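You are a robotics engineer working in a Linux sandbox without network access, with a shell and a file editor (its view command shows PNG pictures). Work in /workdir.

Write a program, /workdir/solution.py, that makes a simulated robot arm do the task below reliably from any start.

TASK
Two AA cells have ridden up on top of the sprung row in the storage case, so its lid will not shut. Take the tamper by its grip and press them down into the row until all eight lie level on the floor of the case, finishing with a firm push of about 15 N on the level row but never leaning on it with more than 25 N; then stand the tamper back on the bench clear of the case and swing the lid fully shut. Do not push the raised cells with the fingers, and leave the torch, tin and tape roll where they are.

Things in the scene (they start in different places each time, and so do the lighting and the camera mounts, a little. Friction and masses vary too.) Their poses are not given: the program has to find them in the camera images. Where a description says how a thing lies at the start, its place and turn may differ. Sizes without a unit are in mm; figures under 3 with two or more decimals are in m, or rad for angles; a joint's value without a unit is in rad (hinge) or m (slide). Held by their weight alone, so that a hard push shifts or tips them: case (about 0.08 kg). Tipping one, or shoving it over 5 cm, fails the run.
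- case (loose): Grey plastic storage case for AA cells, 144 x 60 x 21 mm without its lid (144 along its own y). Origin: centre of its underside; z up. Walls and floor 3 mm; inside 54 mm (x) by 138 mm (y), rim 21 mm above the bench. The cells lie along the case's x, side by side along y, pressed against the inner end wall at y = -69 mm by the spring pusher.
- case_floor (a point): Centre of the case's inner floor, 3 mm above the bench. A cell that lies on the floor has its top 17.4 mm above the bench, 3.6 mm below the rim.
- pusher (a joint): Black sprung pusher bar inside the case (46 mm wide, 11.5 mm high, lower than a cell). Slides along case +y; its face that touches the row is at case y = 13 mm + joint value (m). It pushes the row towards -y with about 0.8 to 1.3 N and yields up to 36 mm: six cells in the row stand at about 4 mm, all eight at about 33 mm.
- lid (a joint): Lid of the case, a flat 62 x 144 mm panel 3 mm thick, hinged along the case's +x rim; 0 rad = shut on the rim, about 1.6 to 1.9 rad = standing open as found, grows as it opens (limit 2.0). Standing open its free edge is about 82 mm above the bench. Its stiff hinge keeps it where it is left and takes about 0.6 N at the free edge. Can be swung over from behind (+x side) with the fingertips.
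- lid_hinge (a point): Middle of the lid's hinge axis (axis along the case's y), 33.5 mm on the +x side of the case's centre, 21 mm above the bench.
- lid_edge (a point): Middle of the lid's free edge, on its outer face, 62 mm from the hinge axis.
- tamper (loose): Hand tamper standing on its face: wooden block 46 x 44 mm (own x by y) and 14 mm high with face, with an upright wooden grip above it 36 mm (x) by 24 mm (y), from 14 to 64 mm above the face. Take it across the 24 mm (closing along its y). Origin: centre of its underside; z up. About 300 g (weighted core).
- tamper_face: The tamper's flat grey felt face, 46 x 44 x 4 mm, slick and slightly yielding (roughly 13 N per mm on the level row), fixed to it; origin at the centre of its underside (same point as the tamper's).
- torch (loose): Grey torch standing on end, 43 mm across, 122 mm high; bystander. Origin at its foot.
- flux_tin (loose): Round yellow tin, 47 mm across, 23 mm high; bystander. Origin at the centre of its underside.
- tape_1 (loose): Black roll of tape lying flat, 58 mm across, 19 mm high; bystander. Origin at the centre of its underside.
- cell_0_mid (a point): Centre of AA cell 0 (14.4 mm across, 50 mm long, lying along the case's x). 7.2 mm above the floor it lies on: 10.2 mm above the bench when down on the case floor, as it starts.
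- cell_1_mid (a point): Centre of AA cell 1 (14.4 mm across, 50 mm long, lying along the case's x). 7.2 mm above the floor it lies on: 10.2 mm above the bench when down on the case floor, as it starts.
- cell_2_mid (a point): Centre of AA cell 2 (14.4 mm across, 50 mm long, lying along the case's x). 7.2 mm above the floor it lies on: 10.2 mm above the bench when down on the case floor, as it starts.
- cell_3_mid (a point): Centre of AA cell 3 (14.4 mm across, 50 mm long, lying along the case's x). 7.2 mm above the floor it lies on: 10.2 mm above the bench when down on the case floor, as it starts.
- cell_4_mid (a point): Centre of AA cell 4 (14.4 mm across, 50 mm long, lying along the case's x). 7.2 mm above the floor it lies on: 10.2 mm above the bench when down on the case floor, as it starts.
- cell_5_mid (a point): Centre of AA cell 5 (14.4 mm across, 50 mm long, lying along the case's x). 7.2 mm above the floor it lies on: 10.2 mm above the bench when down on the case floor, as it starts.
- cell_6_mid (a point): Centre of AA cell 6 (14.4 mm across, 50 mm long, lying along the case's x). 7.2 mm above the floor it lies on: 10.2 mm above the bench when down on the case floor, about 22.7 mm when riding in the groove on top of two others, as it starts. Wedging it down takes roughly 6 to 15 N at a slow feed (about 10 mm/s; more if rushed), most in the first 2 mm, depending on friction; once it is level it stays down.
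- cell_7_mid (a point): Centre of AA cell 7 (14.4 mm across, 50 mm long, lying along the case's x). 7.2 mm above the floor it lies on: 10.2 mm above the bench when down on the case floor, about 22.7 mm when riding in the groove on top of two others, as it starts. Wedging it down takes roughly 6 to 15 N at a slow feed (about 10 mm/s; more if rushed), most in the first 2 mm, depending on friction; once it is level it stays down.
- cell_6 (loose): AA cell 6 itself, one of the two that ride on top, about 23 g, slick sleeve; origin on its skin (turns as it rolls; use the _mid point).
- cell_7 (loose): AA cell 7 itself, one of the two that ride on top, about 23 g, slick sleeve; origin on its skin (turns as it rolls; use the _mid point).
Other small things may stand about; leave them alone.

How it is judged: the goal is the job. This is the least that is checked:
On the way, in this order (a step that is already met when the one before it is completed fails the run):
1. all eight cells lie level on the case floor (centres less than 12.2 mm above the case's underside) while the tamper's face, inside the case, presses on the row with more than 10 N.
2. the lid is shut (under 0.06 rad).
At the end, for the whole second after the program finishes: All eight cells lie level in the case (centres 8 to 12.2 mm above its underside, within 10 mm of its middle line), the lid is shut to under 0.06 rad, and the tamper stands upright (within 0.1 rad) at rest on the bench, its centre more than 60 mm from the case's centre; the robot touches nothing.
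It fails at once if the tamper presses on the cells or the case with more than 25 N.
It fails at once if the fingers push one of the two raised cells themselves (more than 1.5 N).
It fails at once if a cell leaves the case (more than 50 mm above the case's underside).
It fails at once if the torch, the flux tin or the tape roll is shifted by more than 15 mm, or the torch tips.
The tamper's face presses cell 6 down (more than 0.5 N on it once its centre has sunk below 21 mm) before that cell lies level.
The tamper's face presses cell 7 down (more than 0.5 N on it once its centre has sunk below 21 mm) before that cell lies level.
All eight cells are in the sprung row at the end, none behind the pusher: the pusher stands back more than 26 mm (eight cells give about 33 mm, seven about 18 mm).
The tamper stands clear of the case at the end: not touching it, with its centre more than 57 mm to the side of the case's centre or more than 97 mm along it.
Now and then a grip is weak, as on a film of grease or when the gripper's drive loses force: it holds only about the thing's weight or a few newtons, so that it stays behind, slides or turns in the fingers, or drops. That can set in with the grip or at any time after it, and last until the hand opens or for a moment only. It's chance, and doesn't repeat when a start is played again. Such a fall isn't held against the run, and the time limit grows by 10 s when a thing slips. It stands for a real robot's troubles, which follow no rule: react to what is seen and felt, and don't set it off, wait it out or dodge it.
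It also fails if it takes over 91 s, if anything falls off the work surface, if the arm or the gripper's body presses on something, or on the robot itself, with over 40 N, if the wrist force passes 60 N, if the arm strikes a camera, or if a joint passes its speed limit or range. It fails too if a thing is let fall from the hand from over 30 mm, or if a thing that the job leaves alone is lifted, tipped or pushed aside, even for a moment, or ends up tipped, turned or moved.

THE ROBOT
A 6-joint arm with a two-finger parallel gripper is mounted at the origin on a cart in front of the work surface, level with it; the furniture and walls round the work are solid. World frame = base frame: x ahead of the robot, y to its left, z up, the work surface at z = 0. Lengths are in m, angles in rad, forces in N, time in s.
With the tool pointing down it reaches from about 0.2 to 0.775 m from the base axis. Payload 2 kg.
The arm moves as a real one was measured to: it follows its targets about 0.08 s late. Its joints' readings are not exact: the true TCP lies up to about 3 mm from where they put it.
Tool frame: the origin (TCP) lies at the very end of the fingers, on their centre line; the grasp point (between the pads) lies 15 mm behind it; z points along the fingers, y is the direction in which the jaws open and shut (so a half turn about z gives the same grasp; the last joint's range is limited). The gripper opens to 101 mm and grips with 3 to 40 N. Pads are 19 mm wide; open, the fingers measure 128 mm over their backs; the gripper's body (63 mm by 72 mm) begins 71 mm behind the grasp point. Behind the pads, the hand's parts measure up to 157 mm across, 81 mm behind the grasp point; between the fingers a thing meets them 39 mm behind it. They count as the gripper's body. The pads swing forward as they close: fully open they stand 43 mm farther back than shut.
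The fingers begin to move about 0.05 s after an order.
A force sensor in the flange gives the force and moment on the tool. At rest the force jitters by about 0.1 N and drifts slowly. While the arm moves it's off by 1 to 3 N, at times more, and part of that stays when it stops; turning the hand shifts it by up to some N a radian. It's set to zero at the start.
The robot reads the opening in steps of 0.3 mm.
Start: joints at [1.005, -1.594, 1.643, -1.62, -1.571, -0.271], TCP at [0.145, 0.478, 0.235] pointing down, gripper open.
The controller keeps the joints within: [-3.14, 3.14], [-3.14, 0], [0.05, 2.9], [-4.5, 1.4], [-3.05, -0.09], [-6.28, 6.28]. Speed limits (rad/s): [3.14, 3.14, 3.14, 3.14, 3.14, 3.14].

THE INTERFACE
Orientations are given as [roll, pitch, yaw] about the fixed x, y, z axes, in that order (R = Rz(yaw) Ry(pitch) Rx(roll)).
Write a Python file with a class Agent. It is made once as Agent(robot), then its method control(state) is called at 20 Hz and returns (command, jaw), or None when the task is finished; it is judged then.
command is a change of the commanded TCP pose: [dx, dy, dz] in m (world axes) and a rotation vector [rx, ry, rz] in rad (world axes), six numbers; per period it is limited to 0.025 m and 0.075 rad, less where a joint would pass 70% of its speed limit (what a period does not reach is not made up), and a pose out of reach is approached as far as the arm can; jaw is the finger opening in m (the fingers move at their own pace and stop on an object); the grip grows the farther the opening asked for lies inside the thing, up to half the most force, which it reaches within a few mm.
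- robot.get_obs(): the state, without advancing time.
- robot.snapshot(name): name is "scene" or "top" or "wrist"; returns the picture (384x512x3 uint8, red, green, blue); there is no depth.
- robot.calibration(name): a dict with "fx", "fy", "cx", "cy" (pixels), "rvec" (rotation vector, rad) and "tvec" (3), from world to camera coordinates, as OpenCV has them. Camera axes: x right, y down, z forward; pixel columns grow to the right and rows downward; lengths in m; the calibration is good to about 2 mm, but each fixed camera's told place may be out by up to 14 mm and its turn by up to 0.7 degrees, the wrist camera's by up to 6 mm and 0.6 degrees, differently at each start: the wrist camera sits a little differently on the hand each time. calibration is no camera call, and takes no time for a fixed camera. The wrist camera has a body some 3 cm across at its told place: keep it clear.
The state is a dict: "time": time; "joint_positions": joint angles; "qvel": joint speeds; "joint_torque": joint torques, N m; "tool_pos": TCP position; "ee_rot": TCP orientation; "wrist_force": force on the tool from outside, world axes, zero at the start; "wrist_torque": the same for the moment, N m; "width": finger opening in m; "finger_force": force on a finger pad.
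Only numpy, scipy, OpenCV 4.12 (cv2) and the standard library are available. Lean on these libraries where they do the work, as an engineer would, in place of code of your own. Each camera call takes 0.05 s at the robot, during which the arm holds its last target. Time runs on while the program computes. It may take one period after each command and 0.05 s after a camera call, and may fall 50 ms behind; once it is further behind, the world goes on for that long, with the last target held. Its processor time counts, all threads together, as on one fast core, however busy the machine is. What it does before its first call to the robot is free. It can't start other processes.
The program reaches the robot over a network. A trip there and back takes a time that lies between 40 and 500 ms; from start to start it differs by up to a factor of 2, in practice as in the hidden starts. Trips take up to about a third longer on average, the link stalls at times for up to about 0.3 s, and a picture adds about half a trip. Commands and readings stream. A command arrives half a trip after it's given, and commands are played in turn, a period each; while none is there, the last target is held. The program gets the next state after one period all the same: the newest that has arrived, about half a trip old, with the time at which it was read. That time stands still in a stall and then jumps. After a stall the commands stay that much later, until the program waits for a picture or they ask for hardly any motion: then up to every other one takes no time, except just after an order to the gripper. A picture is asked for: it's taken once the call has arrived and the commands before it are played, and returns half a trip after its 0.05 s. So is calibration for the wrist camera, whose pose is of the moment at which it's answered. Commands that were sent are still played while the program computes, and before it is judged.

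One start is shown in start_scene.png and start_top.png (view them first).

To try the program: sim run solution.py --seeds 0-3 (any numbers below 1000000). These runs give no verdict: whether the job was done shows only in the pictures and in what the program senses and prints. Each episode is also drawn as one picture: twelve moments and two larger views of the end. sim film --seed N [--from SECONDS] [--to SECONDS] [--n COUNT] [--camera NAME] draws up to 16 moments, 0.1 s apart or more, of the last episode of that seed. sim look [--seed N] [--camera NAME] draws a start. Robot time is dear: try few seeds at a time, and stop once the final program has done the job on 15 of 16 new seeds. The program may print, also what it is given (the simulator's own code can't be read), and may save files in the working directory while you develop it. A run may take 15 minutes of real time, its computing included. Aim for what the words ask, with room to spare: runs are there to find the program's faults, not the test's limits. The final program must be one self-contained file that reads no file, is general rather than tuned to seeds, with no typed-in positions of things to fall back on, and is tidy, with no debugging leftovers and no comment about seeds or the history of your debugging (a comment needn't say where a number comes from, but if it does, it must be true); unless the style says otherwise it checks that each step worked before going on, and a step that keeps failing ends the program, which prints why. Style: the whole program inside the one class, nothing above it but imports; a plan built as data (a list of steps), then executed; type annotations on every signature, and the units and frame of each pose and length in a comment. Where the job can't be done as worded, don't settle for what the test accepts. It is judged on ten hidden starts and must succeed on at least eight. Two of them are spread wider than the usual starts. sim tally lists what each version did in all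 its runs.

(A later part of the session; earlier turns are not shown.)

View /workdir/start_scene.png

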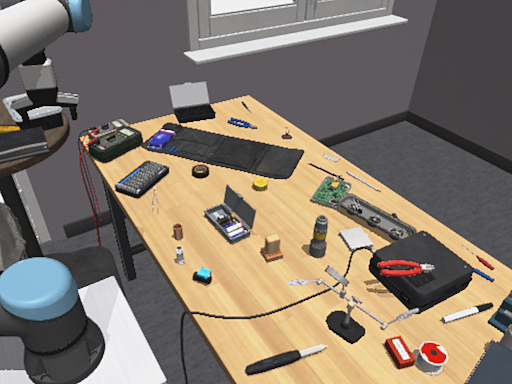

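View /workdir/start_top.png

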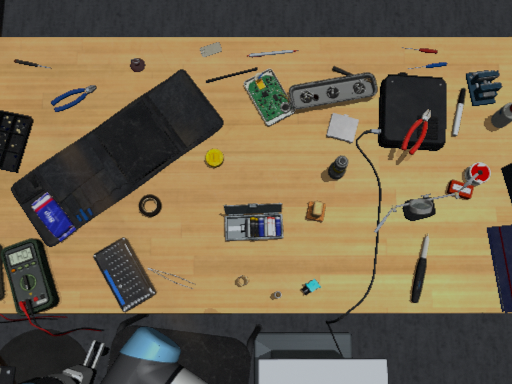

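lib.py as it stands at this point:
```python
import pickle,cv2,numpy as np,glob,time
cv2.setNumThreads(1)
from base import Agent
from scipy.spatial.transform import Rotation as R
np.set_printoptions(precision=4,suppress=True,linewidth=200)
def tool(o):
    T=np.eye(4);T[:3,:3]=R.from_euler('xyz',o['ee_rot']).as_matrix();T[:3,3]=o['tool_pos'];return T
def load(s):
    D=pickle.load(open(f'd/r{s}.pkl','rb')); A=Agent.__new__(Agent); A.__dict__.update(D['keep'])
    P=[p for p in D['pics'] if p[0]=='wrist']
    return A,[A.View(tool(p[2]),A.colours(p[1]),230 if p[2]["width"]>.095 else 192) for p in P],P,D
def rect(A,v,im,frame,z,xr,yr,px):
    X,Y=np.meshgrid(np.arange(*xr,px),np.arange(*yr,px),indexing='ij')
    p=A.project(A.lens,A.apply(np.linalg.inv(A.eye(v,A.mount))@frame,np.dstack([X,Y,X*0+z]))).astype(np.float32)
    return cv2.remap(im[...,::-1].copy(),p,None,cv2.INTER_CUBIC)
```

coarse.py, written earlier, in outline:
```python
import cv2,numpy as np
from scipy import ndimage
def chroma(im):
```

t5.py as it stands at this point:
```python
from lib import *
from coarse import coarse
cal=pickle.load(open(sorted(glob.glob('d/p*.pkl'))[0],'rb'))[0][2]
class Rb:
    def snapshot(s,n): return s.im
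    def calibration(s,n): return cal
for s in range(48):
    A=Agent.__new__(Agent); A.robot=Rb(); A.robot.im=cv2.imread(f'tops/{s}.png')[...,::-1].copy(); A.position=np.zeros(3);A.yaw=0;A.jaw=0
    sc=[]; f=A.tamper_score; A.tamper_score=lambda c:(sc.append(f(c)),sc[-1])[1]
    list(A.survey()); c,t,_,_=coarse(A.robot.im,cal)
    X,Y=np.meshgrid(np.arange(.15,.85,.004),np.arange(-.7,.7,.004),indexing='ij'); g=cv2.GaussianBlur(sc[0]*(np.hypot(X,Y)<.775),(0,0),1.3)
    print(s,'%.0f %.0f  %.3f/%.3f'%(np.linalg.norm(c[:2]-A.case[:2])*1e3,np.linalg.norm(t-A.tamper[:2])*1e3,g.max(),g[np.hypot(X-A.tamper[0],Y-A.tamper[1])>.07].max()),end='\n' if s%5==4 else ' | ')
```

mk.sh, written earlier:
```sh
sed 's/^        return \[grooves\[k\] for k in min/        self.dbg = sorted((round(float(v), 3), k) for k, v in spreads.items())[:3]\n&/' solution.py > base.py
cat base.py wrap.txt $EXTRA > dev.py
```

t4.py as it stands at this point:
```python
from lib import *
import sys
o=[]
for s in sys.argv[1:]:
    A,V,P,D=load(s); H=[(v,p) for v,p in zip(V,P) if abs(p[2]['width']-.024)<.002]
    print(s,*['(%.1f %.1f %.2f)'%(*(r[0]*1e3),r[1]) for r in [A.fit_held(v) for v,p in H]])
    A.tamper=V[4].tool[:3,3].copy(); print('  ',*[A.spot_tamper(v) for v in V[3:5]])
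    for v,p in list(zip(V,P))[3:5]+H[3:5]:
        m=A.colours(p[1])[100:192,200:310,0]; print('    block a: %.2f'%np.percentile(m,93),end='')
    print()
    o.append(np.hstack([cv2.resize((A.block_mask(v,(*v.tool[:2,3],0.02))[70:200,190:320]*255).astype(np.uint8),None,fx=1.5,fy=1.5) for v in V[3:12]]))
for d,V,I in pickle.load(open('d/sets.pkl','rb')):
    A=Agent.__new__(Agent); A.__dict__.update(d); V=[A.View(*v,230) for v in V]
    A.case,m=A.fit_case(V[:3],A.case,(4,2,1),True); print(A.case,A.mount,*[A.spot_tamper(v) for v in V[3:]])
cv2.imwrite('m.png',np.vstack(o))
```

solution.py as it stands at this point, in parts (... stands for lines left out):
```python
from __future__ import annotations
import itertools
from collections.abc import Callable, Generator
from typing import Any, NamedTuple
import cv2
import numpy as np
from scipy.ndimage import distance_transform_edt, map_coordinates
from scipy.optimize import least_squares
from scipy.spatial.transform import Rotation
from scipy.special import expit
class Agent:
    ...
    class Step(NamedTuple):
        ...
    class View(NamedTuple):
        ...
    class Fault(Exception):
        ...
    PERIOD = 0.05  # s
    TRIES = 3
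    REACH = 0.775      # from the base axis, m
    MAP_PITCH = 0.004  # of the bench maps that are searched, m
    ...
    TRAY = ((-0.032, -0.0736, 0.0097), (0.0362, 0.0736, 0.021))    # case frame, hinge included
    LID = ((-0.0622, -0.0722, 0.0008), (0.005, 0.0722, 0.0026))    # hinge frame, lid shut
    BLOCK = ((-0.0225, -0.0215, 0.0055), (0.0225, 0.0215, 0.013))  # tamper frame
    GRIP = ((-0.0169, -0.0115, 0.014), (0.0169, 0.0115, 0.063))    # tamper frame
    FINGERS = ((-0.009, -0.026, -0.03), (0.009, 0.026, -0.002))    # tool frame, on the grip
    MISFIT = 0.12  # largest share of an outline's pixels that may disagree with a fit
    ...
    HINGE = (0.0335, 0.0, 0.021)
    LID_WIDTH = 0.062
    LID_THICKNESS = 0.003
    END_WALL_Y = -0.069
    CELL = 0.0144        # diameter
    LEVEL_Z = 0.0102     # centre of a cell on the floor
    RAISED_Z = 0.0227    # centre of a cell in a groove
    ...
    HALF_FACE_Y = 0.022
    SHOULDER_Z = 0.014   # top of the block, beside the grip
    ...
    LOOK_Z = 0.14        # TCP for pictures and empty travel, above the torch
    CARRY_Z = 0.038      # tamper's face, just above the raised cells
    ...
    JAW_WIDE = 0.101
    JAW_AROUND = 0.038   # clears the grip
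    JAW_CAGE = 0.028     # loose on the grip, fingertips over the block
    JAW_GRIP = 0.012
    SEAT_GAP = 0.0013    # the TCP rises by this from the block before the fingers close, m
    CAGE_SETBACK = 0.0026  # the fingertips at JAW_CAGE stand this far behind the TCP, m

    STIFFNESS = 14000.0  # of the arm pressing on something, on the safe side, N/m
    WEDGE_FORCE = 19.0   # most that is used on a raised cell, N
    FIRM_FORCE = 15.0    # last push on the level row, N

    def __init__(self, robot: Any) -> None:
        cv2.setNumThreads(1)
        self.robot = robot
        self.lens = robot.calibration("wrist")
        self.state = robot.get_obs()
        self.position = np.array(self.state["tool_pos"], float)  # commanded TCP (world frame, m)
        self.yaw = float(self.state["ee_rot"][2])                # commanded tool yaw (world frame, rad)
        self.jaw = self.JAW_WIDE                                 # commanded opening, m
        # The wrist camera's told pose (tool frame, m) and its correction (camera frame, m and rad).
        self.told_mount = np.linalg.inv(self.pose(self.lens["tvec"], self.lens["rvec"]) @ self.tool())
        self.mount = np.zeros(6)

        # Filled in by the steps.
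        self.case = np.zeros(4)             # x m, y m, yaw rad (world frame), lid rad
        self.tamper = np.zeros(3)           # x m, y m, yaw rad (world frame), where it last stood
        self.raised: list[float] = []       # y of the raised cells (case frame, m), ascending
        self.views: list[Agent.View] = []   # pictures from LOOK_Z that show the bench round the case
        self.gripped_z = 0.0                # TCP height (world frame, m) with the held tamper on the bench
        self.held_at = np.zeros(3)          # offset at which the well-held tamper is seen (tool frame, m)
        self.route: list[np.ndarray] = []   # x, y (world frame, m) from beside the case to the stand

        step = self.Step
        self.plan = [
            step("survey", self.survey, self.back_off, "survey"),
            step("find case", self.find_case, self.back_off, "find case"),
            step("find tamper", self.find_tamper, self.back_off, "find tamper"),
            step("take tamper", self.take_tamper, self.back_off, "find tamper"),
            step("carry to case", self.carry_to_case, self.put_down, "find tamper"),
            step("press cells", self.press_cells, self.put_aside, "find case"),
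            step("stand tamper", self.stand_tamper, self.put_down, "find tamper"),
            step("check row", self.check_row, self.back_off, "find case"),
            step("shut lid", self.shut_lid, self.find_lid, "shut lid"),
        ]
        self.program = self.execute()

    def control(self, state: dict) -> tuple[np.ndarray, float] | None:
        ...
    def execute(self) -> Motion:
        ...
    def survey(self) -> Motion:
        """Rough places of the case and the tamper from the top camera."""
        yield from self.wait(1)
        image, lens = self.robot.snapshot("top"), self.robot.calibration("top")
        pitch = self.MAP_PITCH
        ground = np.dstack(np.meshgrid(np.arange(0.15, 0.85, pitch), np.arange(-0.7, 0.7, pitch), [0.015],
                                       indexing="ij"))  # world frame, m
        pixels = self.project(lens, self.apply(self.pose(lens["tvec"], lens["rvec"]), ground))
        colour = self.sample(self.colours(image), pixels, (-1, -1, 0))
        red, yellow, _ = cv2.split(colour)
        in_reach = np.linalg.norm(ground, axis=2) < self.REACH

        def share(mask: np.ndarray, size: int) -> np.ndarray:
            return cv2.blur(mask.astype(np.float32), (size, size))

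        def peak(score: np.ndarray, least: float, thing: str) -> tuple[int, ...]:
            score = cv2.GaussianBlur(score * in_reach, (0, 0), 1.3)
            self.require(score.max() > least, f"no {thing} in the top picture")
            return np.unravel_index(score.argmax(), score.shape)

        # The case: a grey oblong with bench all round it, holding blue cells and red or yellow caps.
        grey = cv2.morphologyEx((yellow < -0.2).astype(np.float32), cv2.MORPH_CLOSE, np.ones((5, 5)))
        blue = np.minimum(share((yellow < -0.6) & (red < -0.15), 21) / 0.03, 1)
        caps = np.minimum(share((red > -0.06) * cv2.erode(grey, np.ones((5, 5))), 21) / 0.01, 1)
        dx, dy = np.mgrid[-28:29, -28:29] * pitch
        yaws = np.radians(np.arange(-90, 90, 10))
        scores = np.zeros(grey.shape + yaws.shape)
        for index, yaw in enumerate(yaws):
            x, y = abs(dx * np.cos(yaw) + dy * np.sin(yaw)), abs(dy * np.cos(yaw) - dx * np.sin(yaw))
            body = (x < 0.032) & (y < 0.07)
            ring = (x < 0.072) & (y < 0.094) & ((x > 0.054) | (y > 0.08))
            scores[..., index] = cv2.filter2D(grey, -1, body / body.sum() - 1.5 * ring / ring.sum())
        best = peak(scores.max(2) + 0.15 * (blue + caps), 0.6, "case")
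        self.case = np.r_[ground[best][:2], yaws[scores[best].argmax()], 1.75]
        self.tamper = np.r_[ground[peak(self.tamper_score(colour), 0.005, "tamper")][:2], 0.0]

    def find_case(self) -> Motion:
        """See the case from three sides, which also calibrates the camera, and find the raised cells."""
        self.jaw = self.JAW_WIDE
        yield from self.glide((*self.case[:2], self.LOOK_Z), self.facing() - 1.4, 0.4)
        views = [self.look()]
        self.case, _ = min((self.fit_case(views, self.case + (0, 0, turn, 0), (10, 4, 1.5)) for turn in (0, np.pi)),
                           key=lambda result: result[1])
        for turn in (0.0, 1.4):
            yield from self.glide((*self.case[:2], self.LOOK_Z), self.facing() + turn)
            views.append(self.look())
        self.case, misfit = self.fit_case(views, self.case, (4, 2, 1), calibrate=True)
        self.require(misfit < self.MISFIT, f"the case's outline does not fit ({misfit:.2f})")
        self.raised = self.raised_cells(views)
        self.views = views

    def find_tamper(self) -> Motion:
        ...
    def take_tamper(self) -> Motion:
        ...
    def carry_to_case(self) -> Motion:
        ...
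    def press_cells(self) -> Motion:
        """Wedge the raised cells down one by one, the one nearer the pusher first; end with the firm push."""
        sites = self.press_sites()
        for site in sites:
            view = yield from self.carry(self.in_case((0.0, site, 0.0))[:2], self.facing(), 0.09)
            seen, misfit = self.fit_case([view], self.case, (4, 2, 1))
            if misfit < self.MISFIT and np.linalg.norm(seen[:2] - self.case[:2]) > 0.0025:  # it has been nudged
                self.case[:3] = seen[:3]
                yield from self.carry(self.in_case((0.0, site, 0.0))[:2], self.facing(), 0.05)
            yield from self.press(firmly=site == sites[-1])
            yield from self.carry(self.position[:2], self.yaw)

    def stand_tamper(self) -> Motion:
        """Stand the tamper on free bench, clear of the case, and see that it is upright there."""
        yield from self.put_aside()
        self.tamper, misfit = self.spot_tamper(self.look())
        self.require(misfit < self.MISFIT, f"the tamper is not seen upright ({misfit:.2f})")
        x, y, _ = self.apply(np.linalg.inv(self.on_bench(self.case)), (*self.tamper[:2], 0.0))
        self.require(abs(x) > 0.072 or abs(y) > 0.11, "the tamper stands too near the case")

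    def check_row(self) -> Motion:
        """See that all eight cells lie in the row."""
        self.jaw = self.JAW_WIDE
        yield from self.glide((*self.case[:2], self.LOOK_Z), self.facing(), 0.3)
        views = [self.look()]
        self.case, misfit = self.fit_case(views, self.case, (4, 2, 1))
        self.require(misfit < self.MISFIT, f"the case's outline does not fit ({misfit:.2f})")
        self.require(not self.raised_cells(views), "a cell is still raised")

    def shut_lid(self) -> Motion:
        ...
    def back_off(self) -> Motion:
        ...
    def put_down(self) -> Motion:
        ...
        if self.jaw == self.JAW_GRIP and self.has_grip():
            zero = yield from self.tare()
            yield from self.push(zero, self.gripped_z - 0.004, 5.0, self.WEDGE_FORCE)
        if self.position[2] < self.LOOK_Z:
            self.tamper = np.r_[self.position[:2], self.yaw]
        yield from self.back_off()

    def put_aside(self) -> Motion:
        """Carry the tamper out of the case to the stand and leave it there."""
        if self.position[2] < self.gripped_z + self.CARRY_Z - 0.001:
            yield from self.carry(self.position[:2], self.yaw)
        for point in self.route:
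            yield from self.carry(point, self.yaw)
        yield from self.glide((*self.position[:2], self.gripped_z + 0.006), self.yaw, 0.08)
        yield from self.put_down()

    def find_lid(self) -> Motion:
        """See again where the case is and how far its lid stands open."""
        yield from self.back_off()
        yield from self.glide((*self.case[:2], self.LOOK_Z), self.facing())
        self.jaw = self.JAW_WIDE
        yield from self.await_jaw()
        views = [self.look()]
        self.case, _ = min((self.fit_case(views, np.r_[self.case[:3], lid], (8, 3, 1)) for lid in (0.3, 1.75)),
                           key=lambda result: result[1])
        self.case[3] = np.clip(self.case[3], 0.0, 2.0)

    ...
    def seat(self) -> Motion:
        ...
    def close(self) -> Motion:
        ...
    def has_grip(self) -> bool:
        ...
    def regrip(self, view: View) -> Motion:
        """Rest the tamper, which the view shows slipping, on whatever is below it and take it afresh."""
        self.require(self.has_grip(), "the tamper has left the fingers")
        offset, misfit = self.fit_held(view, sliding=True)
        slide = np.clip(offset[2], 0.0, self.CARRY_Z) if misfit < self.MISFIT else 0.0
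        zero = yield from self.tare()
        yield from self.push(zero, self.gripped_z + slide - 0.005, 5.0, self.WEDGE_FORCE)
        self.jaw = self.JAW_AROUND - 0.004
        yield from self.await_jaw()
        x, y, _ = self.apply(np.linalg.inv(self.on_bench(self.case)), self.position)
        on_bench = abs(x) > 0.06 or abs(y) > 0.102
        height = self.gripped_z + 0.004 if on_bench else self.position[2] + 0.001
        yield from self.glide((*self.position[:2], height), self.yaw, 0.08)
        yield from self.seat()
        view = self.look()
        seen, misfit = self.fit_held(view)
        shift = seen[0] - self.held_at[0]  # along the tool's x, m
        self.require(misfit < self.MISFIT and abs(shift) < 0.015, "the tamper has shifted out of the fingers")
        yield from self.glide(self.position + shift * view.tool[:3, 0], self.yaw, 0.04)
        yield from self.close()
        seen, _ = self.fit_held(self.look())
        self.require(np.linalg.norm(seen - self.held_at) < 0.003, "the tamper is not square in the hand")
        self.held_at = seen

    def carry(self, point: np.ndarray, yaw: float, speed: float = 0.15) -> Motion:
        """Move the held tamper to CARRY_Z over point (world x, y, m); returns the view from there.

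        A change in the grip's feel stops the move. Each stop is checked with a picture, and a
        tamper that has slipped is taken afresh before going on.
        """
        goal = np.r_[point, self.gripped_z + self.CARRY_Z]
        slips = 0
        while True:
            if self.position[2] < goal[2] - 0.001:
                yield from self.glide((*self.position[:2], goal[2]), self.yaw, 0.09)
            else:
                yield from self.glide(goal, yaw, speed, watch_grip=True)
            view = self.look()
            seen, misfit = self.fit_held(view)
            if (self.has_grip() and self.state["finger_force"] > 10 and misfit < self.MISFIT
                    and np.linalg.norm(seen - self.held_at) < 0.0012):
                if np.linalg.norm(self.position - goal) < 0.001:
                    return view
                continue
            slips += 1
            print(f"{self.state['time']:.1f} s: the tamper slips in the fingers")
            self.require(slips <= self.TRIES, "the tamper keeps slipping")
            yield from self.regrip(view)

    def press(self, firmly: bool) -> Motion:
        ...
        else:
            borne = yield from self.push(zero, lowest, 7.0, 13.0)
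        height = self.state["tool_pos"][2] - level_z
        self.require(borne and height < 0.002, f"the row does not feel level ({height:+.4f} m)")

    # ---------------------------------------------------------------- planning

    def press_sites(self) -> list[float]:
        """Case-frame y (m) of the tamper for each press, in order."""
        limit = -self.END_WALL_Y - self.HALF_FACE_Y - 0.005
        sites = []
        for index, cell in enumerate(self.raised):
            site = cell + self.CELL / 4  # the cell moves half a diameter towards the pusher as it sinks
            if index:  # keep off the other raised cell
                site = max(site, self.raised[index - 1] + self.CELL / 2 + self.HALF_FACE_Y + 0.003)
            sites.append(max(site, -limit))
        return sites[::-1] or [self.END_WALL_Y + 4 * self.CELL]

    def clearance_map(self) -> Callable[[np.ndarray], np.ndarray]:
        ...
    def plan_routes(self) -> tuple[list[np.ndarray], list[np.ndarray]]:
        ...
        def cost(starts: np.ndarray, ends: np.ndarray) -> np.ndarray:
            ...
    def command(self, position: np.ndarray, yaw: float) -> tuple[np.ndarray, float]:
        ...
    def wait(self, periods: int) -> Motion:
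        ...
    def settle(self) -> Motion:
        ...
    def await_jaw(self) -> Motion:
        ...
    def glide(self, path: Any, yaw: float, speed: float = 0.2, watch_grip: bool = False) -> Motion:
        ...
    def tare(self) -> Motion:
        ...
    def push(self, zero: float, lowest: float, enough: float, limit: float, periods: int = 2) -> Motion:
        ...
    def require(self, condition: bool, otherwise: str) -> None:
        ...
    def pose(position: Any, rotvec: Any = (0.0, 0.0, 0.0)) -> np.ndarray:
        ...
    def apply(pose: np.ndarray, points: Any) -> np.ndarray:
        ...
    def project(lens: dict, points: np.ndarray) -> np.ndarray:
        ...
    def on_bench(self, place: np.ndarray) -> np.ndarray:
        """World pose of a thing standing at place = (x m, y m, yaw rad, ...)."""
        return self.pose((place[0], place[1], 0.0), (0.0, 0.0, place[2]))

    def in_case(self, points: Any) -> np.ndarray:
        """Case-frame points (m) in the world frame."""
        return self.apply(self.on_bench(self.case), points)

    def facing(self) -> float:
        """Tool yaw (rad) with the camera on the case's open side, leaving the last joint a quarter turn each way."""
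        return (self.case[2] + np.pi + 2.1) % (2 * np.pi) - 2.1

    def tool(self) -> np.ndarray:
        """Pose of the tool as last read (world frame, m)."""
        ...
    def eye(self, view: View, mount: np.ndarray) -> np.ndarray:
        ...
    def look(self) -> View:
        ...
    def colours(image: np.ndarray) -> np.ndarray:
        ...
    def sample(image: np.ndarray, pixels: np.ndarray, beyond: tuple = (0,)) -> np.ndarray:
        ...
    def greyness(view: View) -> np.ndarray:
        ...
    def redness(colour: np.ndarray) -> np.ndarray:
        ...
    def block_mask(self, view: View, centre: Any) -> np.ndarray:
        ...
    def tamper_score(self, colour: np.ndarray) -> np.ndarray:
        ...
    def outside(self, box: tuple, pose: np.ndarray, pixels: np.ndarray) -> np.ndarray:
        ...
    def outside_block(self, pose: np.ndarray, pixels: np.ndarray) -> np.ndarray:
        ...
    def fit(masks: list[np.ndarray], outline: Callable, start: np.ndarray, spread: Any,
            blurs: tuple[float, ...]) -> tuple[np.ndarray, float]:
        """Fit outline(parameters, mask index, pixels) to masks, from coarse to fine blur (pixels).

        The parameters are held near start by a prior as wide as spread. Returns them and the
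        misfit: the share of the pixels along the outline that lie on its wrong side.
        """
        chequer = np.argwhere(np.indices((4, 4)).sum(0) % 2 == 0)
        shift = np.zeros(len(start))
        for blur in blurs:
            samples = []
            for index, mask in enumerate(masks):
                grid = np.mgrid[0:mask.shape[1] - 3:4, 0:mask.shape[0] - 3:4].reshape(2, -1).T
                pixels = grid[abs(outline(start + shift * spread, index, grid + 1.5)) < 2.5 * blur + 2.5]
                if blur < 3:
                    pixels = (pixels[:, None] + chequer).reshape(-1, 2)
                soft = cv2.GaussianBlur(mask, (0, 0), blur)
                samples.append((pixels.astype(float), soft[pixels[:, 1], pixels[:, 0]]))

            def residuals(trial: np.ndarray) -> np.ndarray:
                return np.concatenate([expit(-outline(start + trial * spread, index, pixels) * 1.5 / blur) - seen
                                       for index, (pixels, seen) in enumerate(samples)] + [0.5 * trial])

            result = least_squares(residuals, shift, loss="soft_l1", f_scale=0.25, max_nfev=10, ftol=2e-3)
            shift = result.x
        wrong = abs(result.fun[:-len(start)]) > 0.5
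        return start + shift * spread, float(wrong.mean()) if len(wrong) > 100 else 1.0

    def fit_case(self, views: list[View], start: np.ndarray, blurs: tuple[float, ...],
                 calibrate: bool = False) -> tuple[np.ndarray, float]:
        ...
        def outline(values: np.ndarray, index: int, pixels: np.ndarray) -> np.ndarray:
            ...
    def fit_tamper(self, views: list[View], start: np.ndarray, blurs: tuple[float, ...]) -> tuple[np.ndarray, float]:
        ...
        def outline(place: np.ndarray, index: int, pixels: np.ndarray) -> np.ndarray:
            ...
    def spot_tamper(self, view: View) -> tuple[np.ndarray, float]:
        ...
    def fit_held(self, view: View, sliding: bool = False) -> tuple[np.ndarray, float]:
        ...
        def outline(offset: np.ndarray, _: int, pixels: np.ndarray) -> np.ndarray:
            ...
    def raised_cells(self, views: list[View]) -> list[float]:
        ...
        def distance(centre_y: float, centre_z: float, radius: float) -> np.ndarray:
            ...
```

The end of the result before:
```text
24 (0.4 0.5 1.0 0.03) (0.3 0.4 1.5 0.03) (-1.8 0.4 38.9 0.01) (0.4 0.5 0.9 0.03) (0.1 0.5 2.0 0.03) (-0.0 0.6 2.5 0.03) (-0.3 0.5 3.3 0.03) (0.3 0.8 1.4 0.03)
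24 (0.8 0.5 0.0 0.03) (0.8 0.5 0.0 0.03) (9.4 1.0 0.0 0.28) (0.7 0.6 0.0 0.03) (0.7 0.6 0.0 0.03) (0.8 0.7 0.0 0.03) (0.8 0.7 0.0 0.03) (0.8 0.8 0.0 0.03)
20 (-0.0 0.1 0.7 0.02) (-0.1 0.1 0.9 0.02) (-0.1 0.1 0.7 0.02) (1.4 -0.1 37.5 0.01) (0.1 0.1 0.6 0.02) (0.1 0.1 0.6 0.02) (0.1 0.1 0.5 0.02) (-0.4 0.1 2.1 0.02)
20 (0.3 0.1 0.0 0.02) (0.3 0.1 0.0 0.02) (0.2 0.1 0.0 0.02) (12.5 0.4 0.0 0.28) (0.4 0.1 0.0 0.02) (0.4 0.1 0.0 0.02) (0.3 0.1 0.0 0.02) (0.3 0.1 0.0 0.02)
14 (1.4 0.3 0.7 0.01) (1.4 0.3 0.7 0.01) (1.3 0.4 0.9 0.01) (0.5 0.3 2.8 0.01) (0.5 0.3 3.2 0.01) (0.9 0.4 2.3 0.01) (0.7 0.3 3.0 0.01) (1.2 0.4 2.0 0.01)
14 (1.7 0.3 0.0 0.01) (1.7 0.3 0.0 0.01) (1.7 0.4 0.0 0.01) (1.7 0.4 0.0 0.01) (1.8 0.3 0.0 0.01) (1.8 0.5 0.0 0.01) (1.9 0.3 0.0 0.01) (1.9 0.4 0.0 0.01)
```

```bash
cd /workdir; cat > t8.py <<'E'
from lib import *
from coarse import coarse
cal=pickle.load(open(sorted(glob.glob('d/p*.pkl'))[0],'rb'))[0][2]
X,Y=np.meshgrid(np.arange(.15,.85,.004),np.arange(-.7,.7,.004),indexing='ij');A=Agent.__new__(Agent)
T=A.pose(cal['tvec'],cal['rvec']);px=A.project(cal,A.apply(T,np.dstack([X,Y,X*0+.015])))
share=lambda m,n:cv2.blur(m.astype(np.float32),(n,n))
res={};ex=[]
for s in range(48):
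  im0=cv2.imread(f'tops/{s}.png')[...,::-1].copy(); t0=coarse(im0,cal)[0][:2]
  for mode,t in (('plain',t0),('mat',np.array([.66,.35])),('bits',np.array([.40,.38]))):
    im=im0.copy()
    if mode!='plain':
        p0=A.project(cal,A.apply(T,(*t0,.015)));p1=A.project(cal,A.apply(T,(*t,.015))); d=np.round(p1-p0).astype(int)
        g=cv2.morphologyEx((A.colours(im)[...,1]<-.15).astype(np.uint8),cv2.MORPH_CLOSE,np.ones((5,5))); n,l=cv2.connectedComponents(g); m=l==l[int(p0[1]),int(p0[0])]
        v,u=np.mgrid[:384,:512]; m&=np.hypot(u-p0[0],v-p0[1])<38
        im=cv2.inpaint(im,cv2.dilate(m.astype(np.uint8),np.ones((5,5))),3,cv2.INPAINT_TELEA); im[v[m]+d[1],u[m]+d[0]]=im0[m]
        if s<3: ex.append(im[80:320,60:360,::-1])
    c=A.sample(A.colours(im),px,(-1,-1,0)); red,yellow=c[...,0],c[...,1]
    grey = cv2.morphologyEx((yellow < -0.2).astype(np.float32), cv2.MORPH_CLOSE, np.ones((5, 5)))
    dx, dy = np.mgrid[-28:29, -28:29] * .004; sc=[]
    for yaw in np.radians(np.arange(-90, 90, 10)):
        x, y = abs(dx * np.cos(yaw) + dy * np.sin(yaw)), abs(dy * np.cos(yaw) - dx * np.sin(yaw))
        body = (x < 0.032) & (y < 0.07); ring = (x < 0.072) & (y < 0.094) & ((x > 0.054) | (y > 0.08))
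        sc.append([cv2.filter2D(grey, -1, body / body.sum() - w * ring / ring.sum()) for w in (1.5,.7)])
    sh,sh2=np.max(sc,0)
    inner=cv2.erode(grey, np.ones((5, 5)))
    blue = np.minimum(share((yellow < -0.6) & (red < -0.15), 21) / 0.03, 1); caps = np.minimum(share((red > -0.06) * inner, 21) / 0.01, 1)
    blue2=np.minimum(share((yellow-1.8*red<-0.15)*inner*(red<-.1),21)/0.03,1); caps2=np.minimum(share((np.maximum(red+.02,yellow+.1)>0)*cv2.erode(grey,np.ones((3,3))),23)/0.008,1)
    far=(np.hypot(X-t[0],Y-t[1])>.05)&(np.hypot(X,Y)<.775); near=np.hypot(X-t[0],Y-t[1])<.025
    for n,g in dict(now=sh+.15*(blue+caps),a=sh2+.5*blue*caps,b=sh2+.5*blue2*caps,c=sh2+.5*blue2*caps2,d=sh2+.25*(blue2+caps2)+.25*blue2*caps2,e=sh+.8*blue2*caps2).items():
        g=cv2.GaussianBlur(g,(0,0),1.3); j=np.unravel_index((g*far).argmax(),g.shape); res.setdefault((mode,n),[]).append((round(float(g[near].max()-g[j]),2),s,round(float(X[j]),2),round(float(Y[j]),2)))
for n in res: print(n,sum(r[0]<0 for r in res[n]),sorted(res[n])[:4])
cv2.imwrite('m.png',np.hstack(ex))
E
python3 t8.py
```

View /workdir/m.png

```text
('plain', 'now') 0 [(0.17, 25, 0.39, 0.52), (0.23, 17, 0.39, 0.51), (0.24, 32, 0.37, 0.52), (0.25, 45, 0.36, 0.51)]
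('plain', 'a') 1 [(-0.21, 25, 0.41, -0.43), (0.19, 17, 0.44, -0.46), (0.2, 45, 0.41, -0.45), (0.26, 21, 0.39, -0.43)]
('plain', 'b') 0 [(0.18, 25, 0.41, -0.43), (0.21, 17, 0.44, -0.46), (0.22, 45, 0.41, -0.45), (0.27, 8, 0.74, -0.22)]
('plain', 'c') 0 [(0.18, 25, 0.41, -0.43), (0.21, 17, 0.44, -0.46), (0.22, 45, 0.41, -0.45), (0.27, 8, 0.74, -0.22)]
('plain', 'd') 0 [(0.18, 25, 0.41, -0.43), (0.21, 17, 0.44, -0.46), (0.22, 45, 0.41, -0.45), (0.27, 8, 0.74, -0.22)]
('plain', 'e') 0 [(0.28, 45, 0.51, 0.23), (0.29, 17, 0.53, 0.17), (0.29, 25, 0.55, 0.07), (0.4, 32, 0.58, 0.28)]
('mat', 'now') 46 [(-0.31, 33, 0.35, 0.49), (-0.28, 45, 0.36, 0.51), (-0.27, 22, 0.37, 0.5), (-0.27, 36, 0.37, 0.49)]
('mat', 'a') 2 [(-0.36, 25, 0.41, -0.43), (-0.06, 45, 0.7, 0.32), (0.01, 33, 0.68, 0.3), (0.04, 29, 0.4, -0.46)]
('mat', 'b') 1 [(-0.03, 45, 0.7, 0.32), (0.0, 22, 0.71, -0.24), (0.0, 33, 0.68, 0.3), (0.03, 8, 0.74, -0.22)]
('mat', 'c') 1 [(-0.03, 45, 0.7, 0.32), (0.0, 22, 0.71, -0.24), (0.0, 33, 0.68, 0.3), (0.03, 8, 0.74, -0.22)]
('mat', 'd') 1 [(-0.03, 45, 0.7, 0.32), (0.0, 22, 0.71, -0.24), (0.0, 33, 0.68, 0.3), (0.03, 8, 0.74, -0.22)]
('mat', 'e') 0 [(-0.0, 33, 0.68, 0.3), (0.01, 22, 0.71, -0.24), (0.01, 45, 0.7, 0.31), (0.05, 29, 0.69, 0.31)]
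('bits', 'now') 0 [(0.09, 25, 0.72, -0.04), (0.11, 18, 0.38, 0.49), (0.12, 33, 0.35, 0.49), (0.12, 36, 0.36, 0.49)]
('bits', 'a') 1 [(-0.29, 25, 0.41, -0.43), (0.09, 33, 0.35, 0.49), (0.09, 36, 0.36, 0.49), (0.1, 24, 0.39, 0.5)]
('bits', 'b') 0 [(0.12, 25, 0.41, -0.43), (0.15, 17, 0.44, -0.46), (0.17, 22, 0.71, -0.24), (0.18, 5, 0.74, -0.22)]
('bits', 'c') 0 [(0.12, 25, 0.41, -0.43), (0.15, 17, 0.44, -0.46), (0.17, 22, 0.71, -0.24), (0.18, 5, 0.74, -0.22)]
('bits', 'd') 0 [(0.12, 25, 0.41, -0.43), (0.15, 17, 0.44, -0.46), (0.17, 22, 0.71, -0.24), (0.18, 5, 0.74, -0.22)]
('bits', 'e') 0 [(0.19, 17, 0.39, 0.33), (0.21, 16, 0.4, 0.33), (0.21, 25, 0.38, 0.33), (0.21, 46, 0.4, 0.33)]
```

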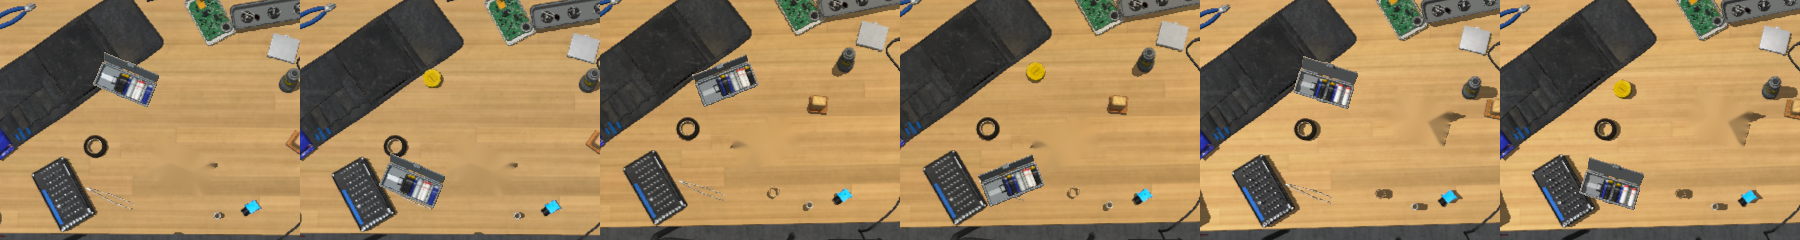

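```bash
cd /workdir; python3 - <<'E'
s=open('solution.py').read()
def rep(a,b):
    global s
    assert a in s,a; s=s.replace(a,b)
rep("share((yellow < -0.6) & (red < -0.15), 21) / 0.03, 1)","share((yellow - 1.8 * red < -0.15) * (red < -0.1) * cv2.erode(grey, np.ones((5, 5))), 21) / 0.03, 1)")
rep("share((red > -0.06) * cv2.erode(grey, np.ones((5, 5))), 21) / 0.01, 1)","share(((red > -0.02) | (yellow > -0.1)) * cv2.erode(grey, np.ones((3, 3))), 23) / 0.008, 1)")
a=s.index("        blue = np.minimum"); b=s.index("        dx, dy = np.mgrid")
s=s[:a]+'''        blue = share((yellow - 1.8 * red < -0.15) * (red < -0.1) * cv2.erode(grey, np.ones((5, 5))), 21)
        caps = share(((red > -0.02) | (yellow > -0.1)) * cv2.erode(grey, np.ones((3, 3))), 23)
        cells = np.minimum(blue / 0.03, 1) * np.minimum(caps / 0.008, 1)
'''+s[b:]
rep("0.15 * (blue + caps), 0.6","0.8 * cells, 0.6")
rep("""                soft = cv2.GaussianBlur(mask, (0, 0), blur)
""","""                # Where the thing merges with a like background there is no edge to go by.
                pixels = pixels[cv2.blur(mask, (int(6 * blur) + 7,) * 2)[pixels[:, 1], pixels[:, 0]] < 0.97]
                soft = cv2.GaussianBlur(mask, (0, 0), blur)
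""")
# sites as state
rep("self.raised: list[float] = []       # y of the raised cells (case frame, m), ascending","self.sites: list[float] = []        # y (case frame, m) of the presses still to be made")
rep("self.raised = self.raised_cells(views)","self.sites = self.press_sites(self.raised_cells(views))")
rep('''    def press_sites(self) -> list[float]:
        """Case-frame y (m) of the tamper for each press, in order."""''','''    def press_sites(self, raised: list[float]) -> list[float]:
        """y of the tamper for each press, in order, from the raised cells' ascending y (case frame, m)."""''')
rep("enumerate(self.raised)","enumerate(raised)"); rep("self.raised[index - 1]","raised[index - 1]")
a=s.index("        sites = self.press_sites()"); b=s.index("    def check_row")
s=s[:a]+'''        while self.sites:
            site = (0.0, self.sites[0], 0.0)  # case frame, m
            view = yield from self.carry(self.in_case(site)[:2], self.facing(), self.CASE_SPEED)
            seen, misfit = self.fit_case([view], self.case, (6, 2.5, 1))
            self.require(misfit < 2 * self.MISFIT, f"the case is not under the tamper ({misfit:.2f})")
            if np.linalg.norm(seen[:2] - self.case[:2]) > 0.0025 or abs(seen[2] - self.case[2]) > 0.03:
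                self.case[:3] = seen[:3]  # it has been nudged
                yield from self.carry(self.in_case(site)[:2], self.facing(), self.CASE_SPEED)
            yield from self.press(firmly=len(self.sites) == 1)
            self.sites.pop(0)
            yield from self.carry(self.position[:2], self.yaw)

    def stand_tamper(self) -> Motion:
        """Carry the tamper out of the case and stand it on free bench."""
        yield from self.carry(self.route[0], self.yaw, self.CASE_SPEED)
        yield from self.carry(self.route[1], self.yaw)
        yield from self.glide((*self.position[:2], self.gripped_z + 0.005), self.yaw, 0.08)
        yield from self.put_down()

    def check_tamper(self) -> Motion:
        """See that the tamper stands upright and clear of the case."""
        self.tamper, misfit = self.spot_tamper(self.look())
        self.require(misfit < self.MISFIT, f"the tamper is not seen upright ({misfit:.2f})")
        self.require(self.gap_to_case(self.tamper) > 0.04, "the tamper stands too near the case")

'''+s[b:]
a=s.index("    def put_aside"); b=s.index("    def find_lid")
s=s[:a]+'''    def leave_case(self) -> Motion:
        """Take the tamper out of the case if it can be held, and let go of it."""
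        try:
            yield from self.stand_tamper()
        except self.Fault:
            yield from self.put_down()

'''+s[b:]
rep('''self.press_cells, self.put_aside, "find case"),
            step("stand tamper", self.stand_tamper, self.put_down, "find tamper"),''','''self.press_cells, self.leave_case, "find case"),
            step("stand tamper", self.stand_tamper, self.put_down, "check tamper"),
            step("check tamper", self.check_tamper, self.back_off, "find tamper"),''')
rep('''        x, y, _ = self.apply(np.linalg.inv(self.on_bench(self.case)), self.position)
        on_bench = abs(x) > 0.06 or abs(y) > 0.102
''','''        on_bench = self.gap_to_case(self.position) > 0.03
''')
rep('''    def facing(self)''','''    def gap_to_case(self, point: np.ndarray) -> float:
        """How far (m) a point (world x, y, m) lies outside the case's walls."""
        x, y, _ = self.apply(np.linalg.inv(self.on_bench(self.case)), (*point[:2], 0.0))
        return max(abs(x) - 0.03, abs(y) - 0.072)

    def facing(self)''')
rep('''    FIRM_FORCE = 15.0    # last push on the level row, N
''','''    FIRM_FORCE = 15.0    # last push on the level row, N
    CASE_SPEED = 0.07    # of the tamper over the case, m/s
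''')
rep('''            if self.position[2] < goal[2] - 0.001:
''','''            self.require(self.jaw == self.JAW_GRIP, "the tamper is not in the fingers")
            if self.position[2] < goal[2] - 0.001:
''')
rep("self.case + (0, 0, turn, 0), (10, 4, 1.5))","self.case + (0, 0, turn, 0), (14, 8, 4, 1.5))")
open('solution.py','w').write(s)
E
. ./mk.sh; python3 t5.py | tr '|' '\n' | awk '$2>15||$3>15'
cat > t9.py <<'E'
from lib import *
rng=np.random.default_rng(0)
G=np.mgrid[0:512,0:384].reshape(2,-1).T.astype(float)
for d,V,I in pickle.load(open('d/sets.pkl','rb')):
  for mat in (0,1,2):
    A=Agent.__new__(Agent); A.__dict__.update(d); W=[A.View(v[0],A.colours(i),230) for v,i in zip(V[:3],I)]
    c,m=A.fit_case(W,A.case,(4,2,1),True); W2=[]
    for v,im in zip(W,I):
        im=im.copy(); T=np.linalg.solve(A.eye(v,A.mount),A.on_bench(c))
        out=np.minimum(A.outside(A.TRAY,T,G),A.outside(A.LID,T@A.pose(A.HINGE,(0,c[3],0)),G)).reshape(512,384).T>0
        poly={1:[(-.03,.12,0),(.12,-.05,0),(.25,.1,0),(.1,.3,0)],2:[(-.09,.04,0),(.0,.08,0),(0,.2,0),(-.15,.15,0)]}.get(mat)
        if poly:
            k=np.zeros((384,512),np.uint8); cv2.fillPoly(k,[np.int32(A.project(A.lens,A.apply(T,poly)))],1); im[(k>0)&out]=(38,38,39)
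        W2.append(A.View(v.tool,A.colours(im),230))
    o=[]
    for k in range(5):
        A.mount=np.zeros(6); st=np.r_[c[:2]+rng.uniform(-.04,.04,2),c[2]+rng.uniform(-.3,.3),1.75]
        R_=[A.fit_case(W2[:1],st+(0,0,t,0),(14,8,4,1.5)) for t in (0,np.pi)]; r=min(R_,key=lambda r:r[1])
        r2=A.fit_case(W2,r[0],(4,2,1),True); o.append('[%.2f/%.2f e%.1f %.2f]'%(R_[0][1],R_[1][1],np.linalg.norm(r2[0][:2]-c[:2])*1e3,r2[1]))
    print(mat,*o)
E
python3 t9.py; python3 - <<'E'
from lib import *
for s in (24,20,14):
    A,V,P,D=load(s); H=[(v,p) for v,p in zip(V,P) if abs(p[2]['width']-.024)<.002]
    print(s,*['(%.1f %.1f %.1f %.2f)'%(*(r[0]*1e3),r[1]) for r in [A.fit_held(v,True) for v,p in H[:5]]])
    print(s,*['(%.1f %.1f %.1f %.2f)'%(*(r[0]*1e3),r[1]) for r in [A.fit_held(v) for v,p in H[:8]]])
E
```

```text
 17 16 0  0.028/0.002 
25 18 0  0.023/0.002 
45 20 4  0.031/0.002 
0 [0.01/0.08 e0.0 0.02] [0.01/0.08 e0.0 0.02] [0.01/0.08 e0.0 0.02] [0.01/0.08 e0.0 0.02] [0.01/0.08 e0.0 0.02]
1 [0.28/0.07 e28.7 0.13] [0.34/0.06 e28.7 0.13] [0.34/0.06 e28.7 0.13] [0.30/0.07 e28.7 0.13] [0.34/0.32 e92.6 0.35]
2 [0.03/0.07 e0.1 0.04] [0.03/0.08 e0.1 0.04] [0.26/0.33 e63.2 0.31] [0.03/0.32 e0.1 0.04] [0.03/0.08 e0.1 0.04]
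0 [0.01/0.10 e0.0 0.02] [0.07/0.02 e6.4 0.05] [0.01/0.10 e0.0 0.02] [0.01/0.10 e0.0 0.02] [0.01/0.10 e0.0 0.02]
1 [0.25/0.05 e33.2 0.13] [0.08/0.05 e33.2 0.13] [0.07/0.33 e0.2 0.03] [0.04/0.29 e0.2 0.03] [0.07/0.33 e0.2 0.03]
2 [0.03/0.33 e0.1 0.04] [0.03/0.08 e0.1 0.04] [0.04/0.35 e0.1 0.04] [0.04/0.31 e0.1 0.04] [0.03/0.08 e0.1 0.04]
0 [0.00/0.04 e0.0 0.01] [0.00/0.05 e0.0 0.01] [0.00/0.25 e0.0 0.01] [0.00/0.04 e0.0 0.01] [0.00/0.04 e0.0 0.01]
1 [0.33/0.06 e9.7 0.16] [0.02/0.22 e0.1 0.02] [0.33/0.35 e26.7 0.17] [0.41/0.06 e9.7 0.16] [0.34/0.34 e26.7 0.17]
2 [0.02/0.05 e0.1 0.02] [0.02/0.05 e0.1 0.02] [0.01/0.28 e0.1 0.02] [0.02/0.36 e0.1 0.02] [0.02/0.05 e0.1 0.02]
0 [0.01/0.03 e0.0 0.02] [0.01/0.08 e0.0 0.02] [0.01/0.08 e0.0 0.02] [0.01/0.08 e0.0 0.02] [0.01/0.08 e0.0 0.02]
1 [0.02/0.27 e0.1 0.03] [0.29/0.06 e24.0 0.12] [0.40/0.06 e24.0 0.12] [0.02/0.27 e0.1 0.03] [0.30/0.28 e28.0 0.17]
2 [0.03/0.07 e0.1 0.04] [0.03/0.08 e0.1 0.04] [0.03/0.07 e0.1 0.04] [0.03/0.30 e0.1 0.04] [0.03/0.30 e0.1 0.04]
0 [0.00/0.07 e0.0 0.01] [0.00/0.07 e0.0 0.01] [0.00/0.07 e0.0 0.01] [0.00/0.07 e0.0 0.01] [0.00/0.07 e0.0 0.01]
1 [0.03/0.07 e0.3 0.02] [0.27/0.24 e23.8 0.20] [0.24/0.26 e33.7 0.17] [0.24/0.27 e30.1 0.15] [0.24/0.34 e33.0 0.17]
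2 [0.03/0.31 e0.2 0.03] [0.03/0.07 e0.2 0.03] [0.03/0.07 e0.2 0.03] [0.03/0.07 e0.2 0.03] [0.02/0.38 e0.2 0.03]
24 (0.4 0.5 1.0 0.03) (0.3 0.4 1.5 0.03) (-1.8 0.4 38.9 0.01) (0.4 0.5 0.9 0.03) (0.1 0.5 2.0 0.03)
24 (0.8 0.5 0.0 0.03) (0.8 0.5 0.0 0.03) (9.4 1.0 0.0 0.29) (0.7 0.6 0.0 0.03) (0.7 0.6 0.0 0.03) (0.8 0.7 0.0 0.03) (0.8 0.7 0.0 0.03) (0.8 0.8 0.0 0.03)
20 (-0.0 0.1 0.7 0.02) (-0.1 0.1 0.9 0.02) (-0.1 0.1 0.7 0.02) (1.4 -0.1 37.5 0.01) (0.1 0.1 0.6 0.02)
20 (0.3 0.1 0.0 0.02) (0.3 0.1 0.0 0.02) (0.2 0.1 0.0 0.02) (12.5 0.4 0.0 0.29) (0.4 0.1 0.0 0.02) (0.4 0.1 0.0 0.02) (0.3 0.1 0.0 0.02) (0.3 0.1 0.0 0.02)
14 (1.4 0.3 0.7 0.02) (1.4 0.3 0.7 0.02) (1.3 0.4 0.9 0.01) (0.5 0.3 2.8 0.01) (0.5 0.3 3.2 0.02)
14 (1.7 0.3 0.0 0.02) (1.7 0.3 0.0 0.01) (1.7 0.4 0.0 0.01) (1.7 0.4 0.0 0.01) (1.8 0.3 0.0 0.02) (1.8 0.5 0.0 0.01) (1.9 0.3 0.0 0.01) (1.9 0.4 0.0 0.02)
```

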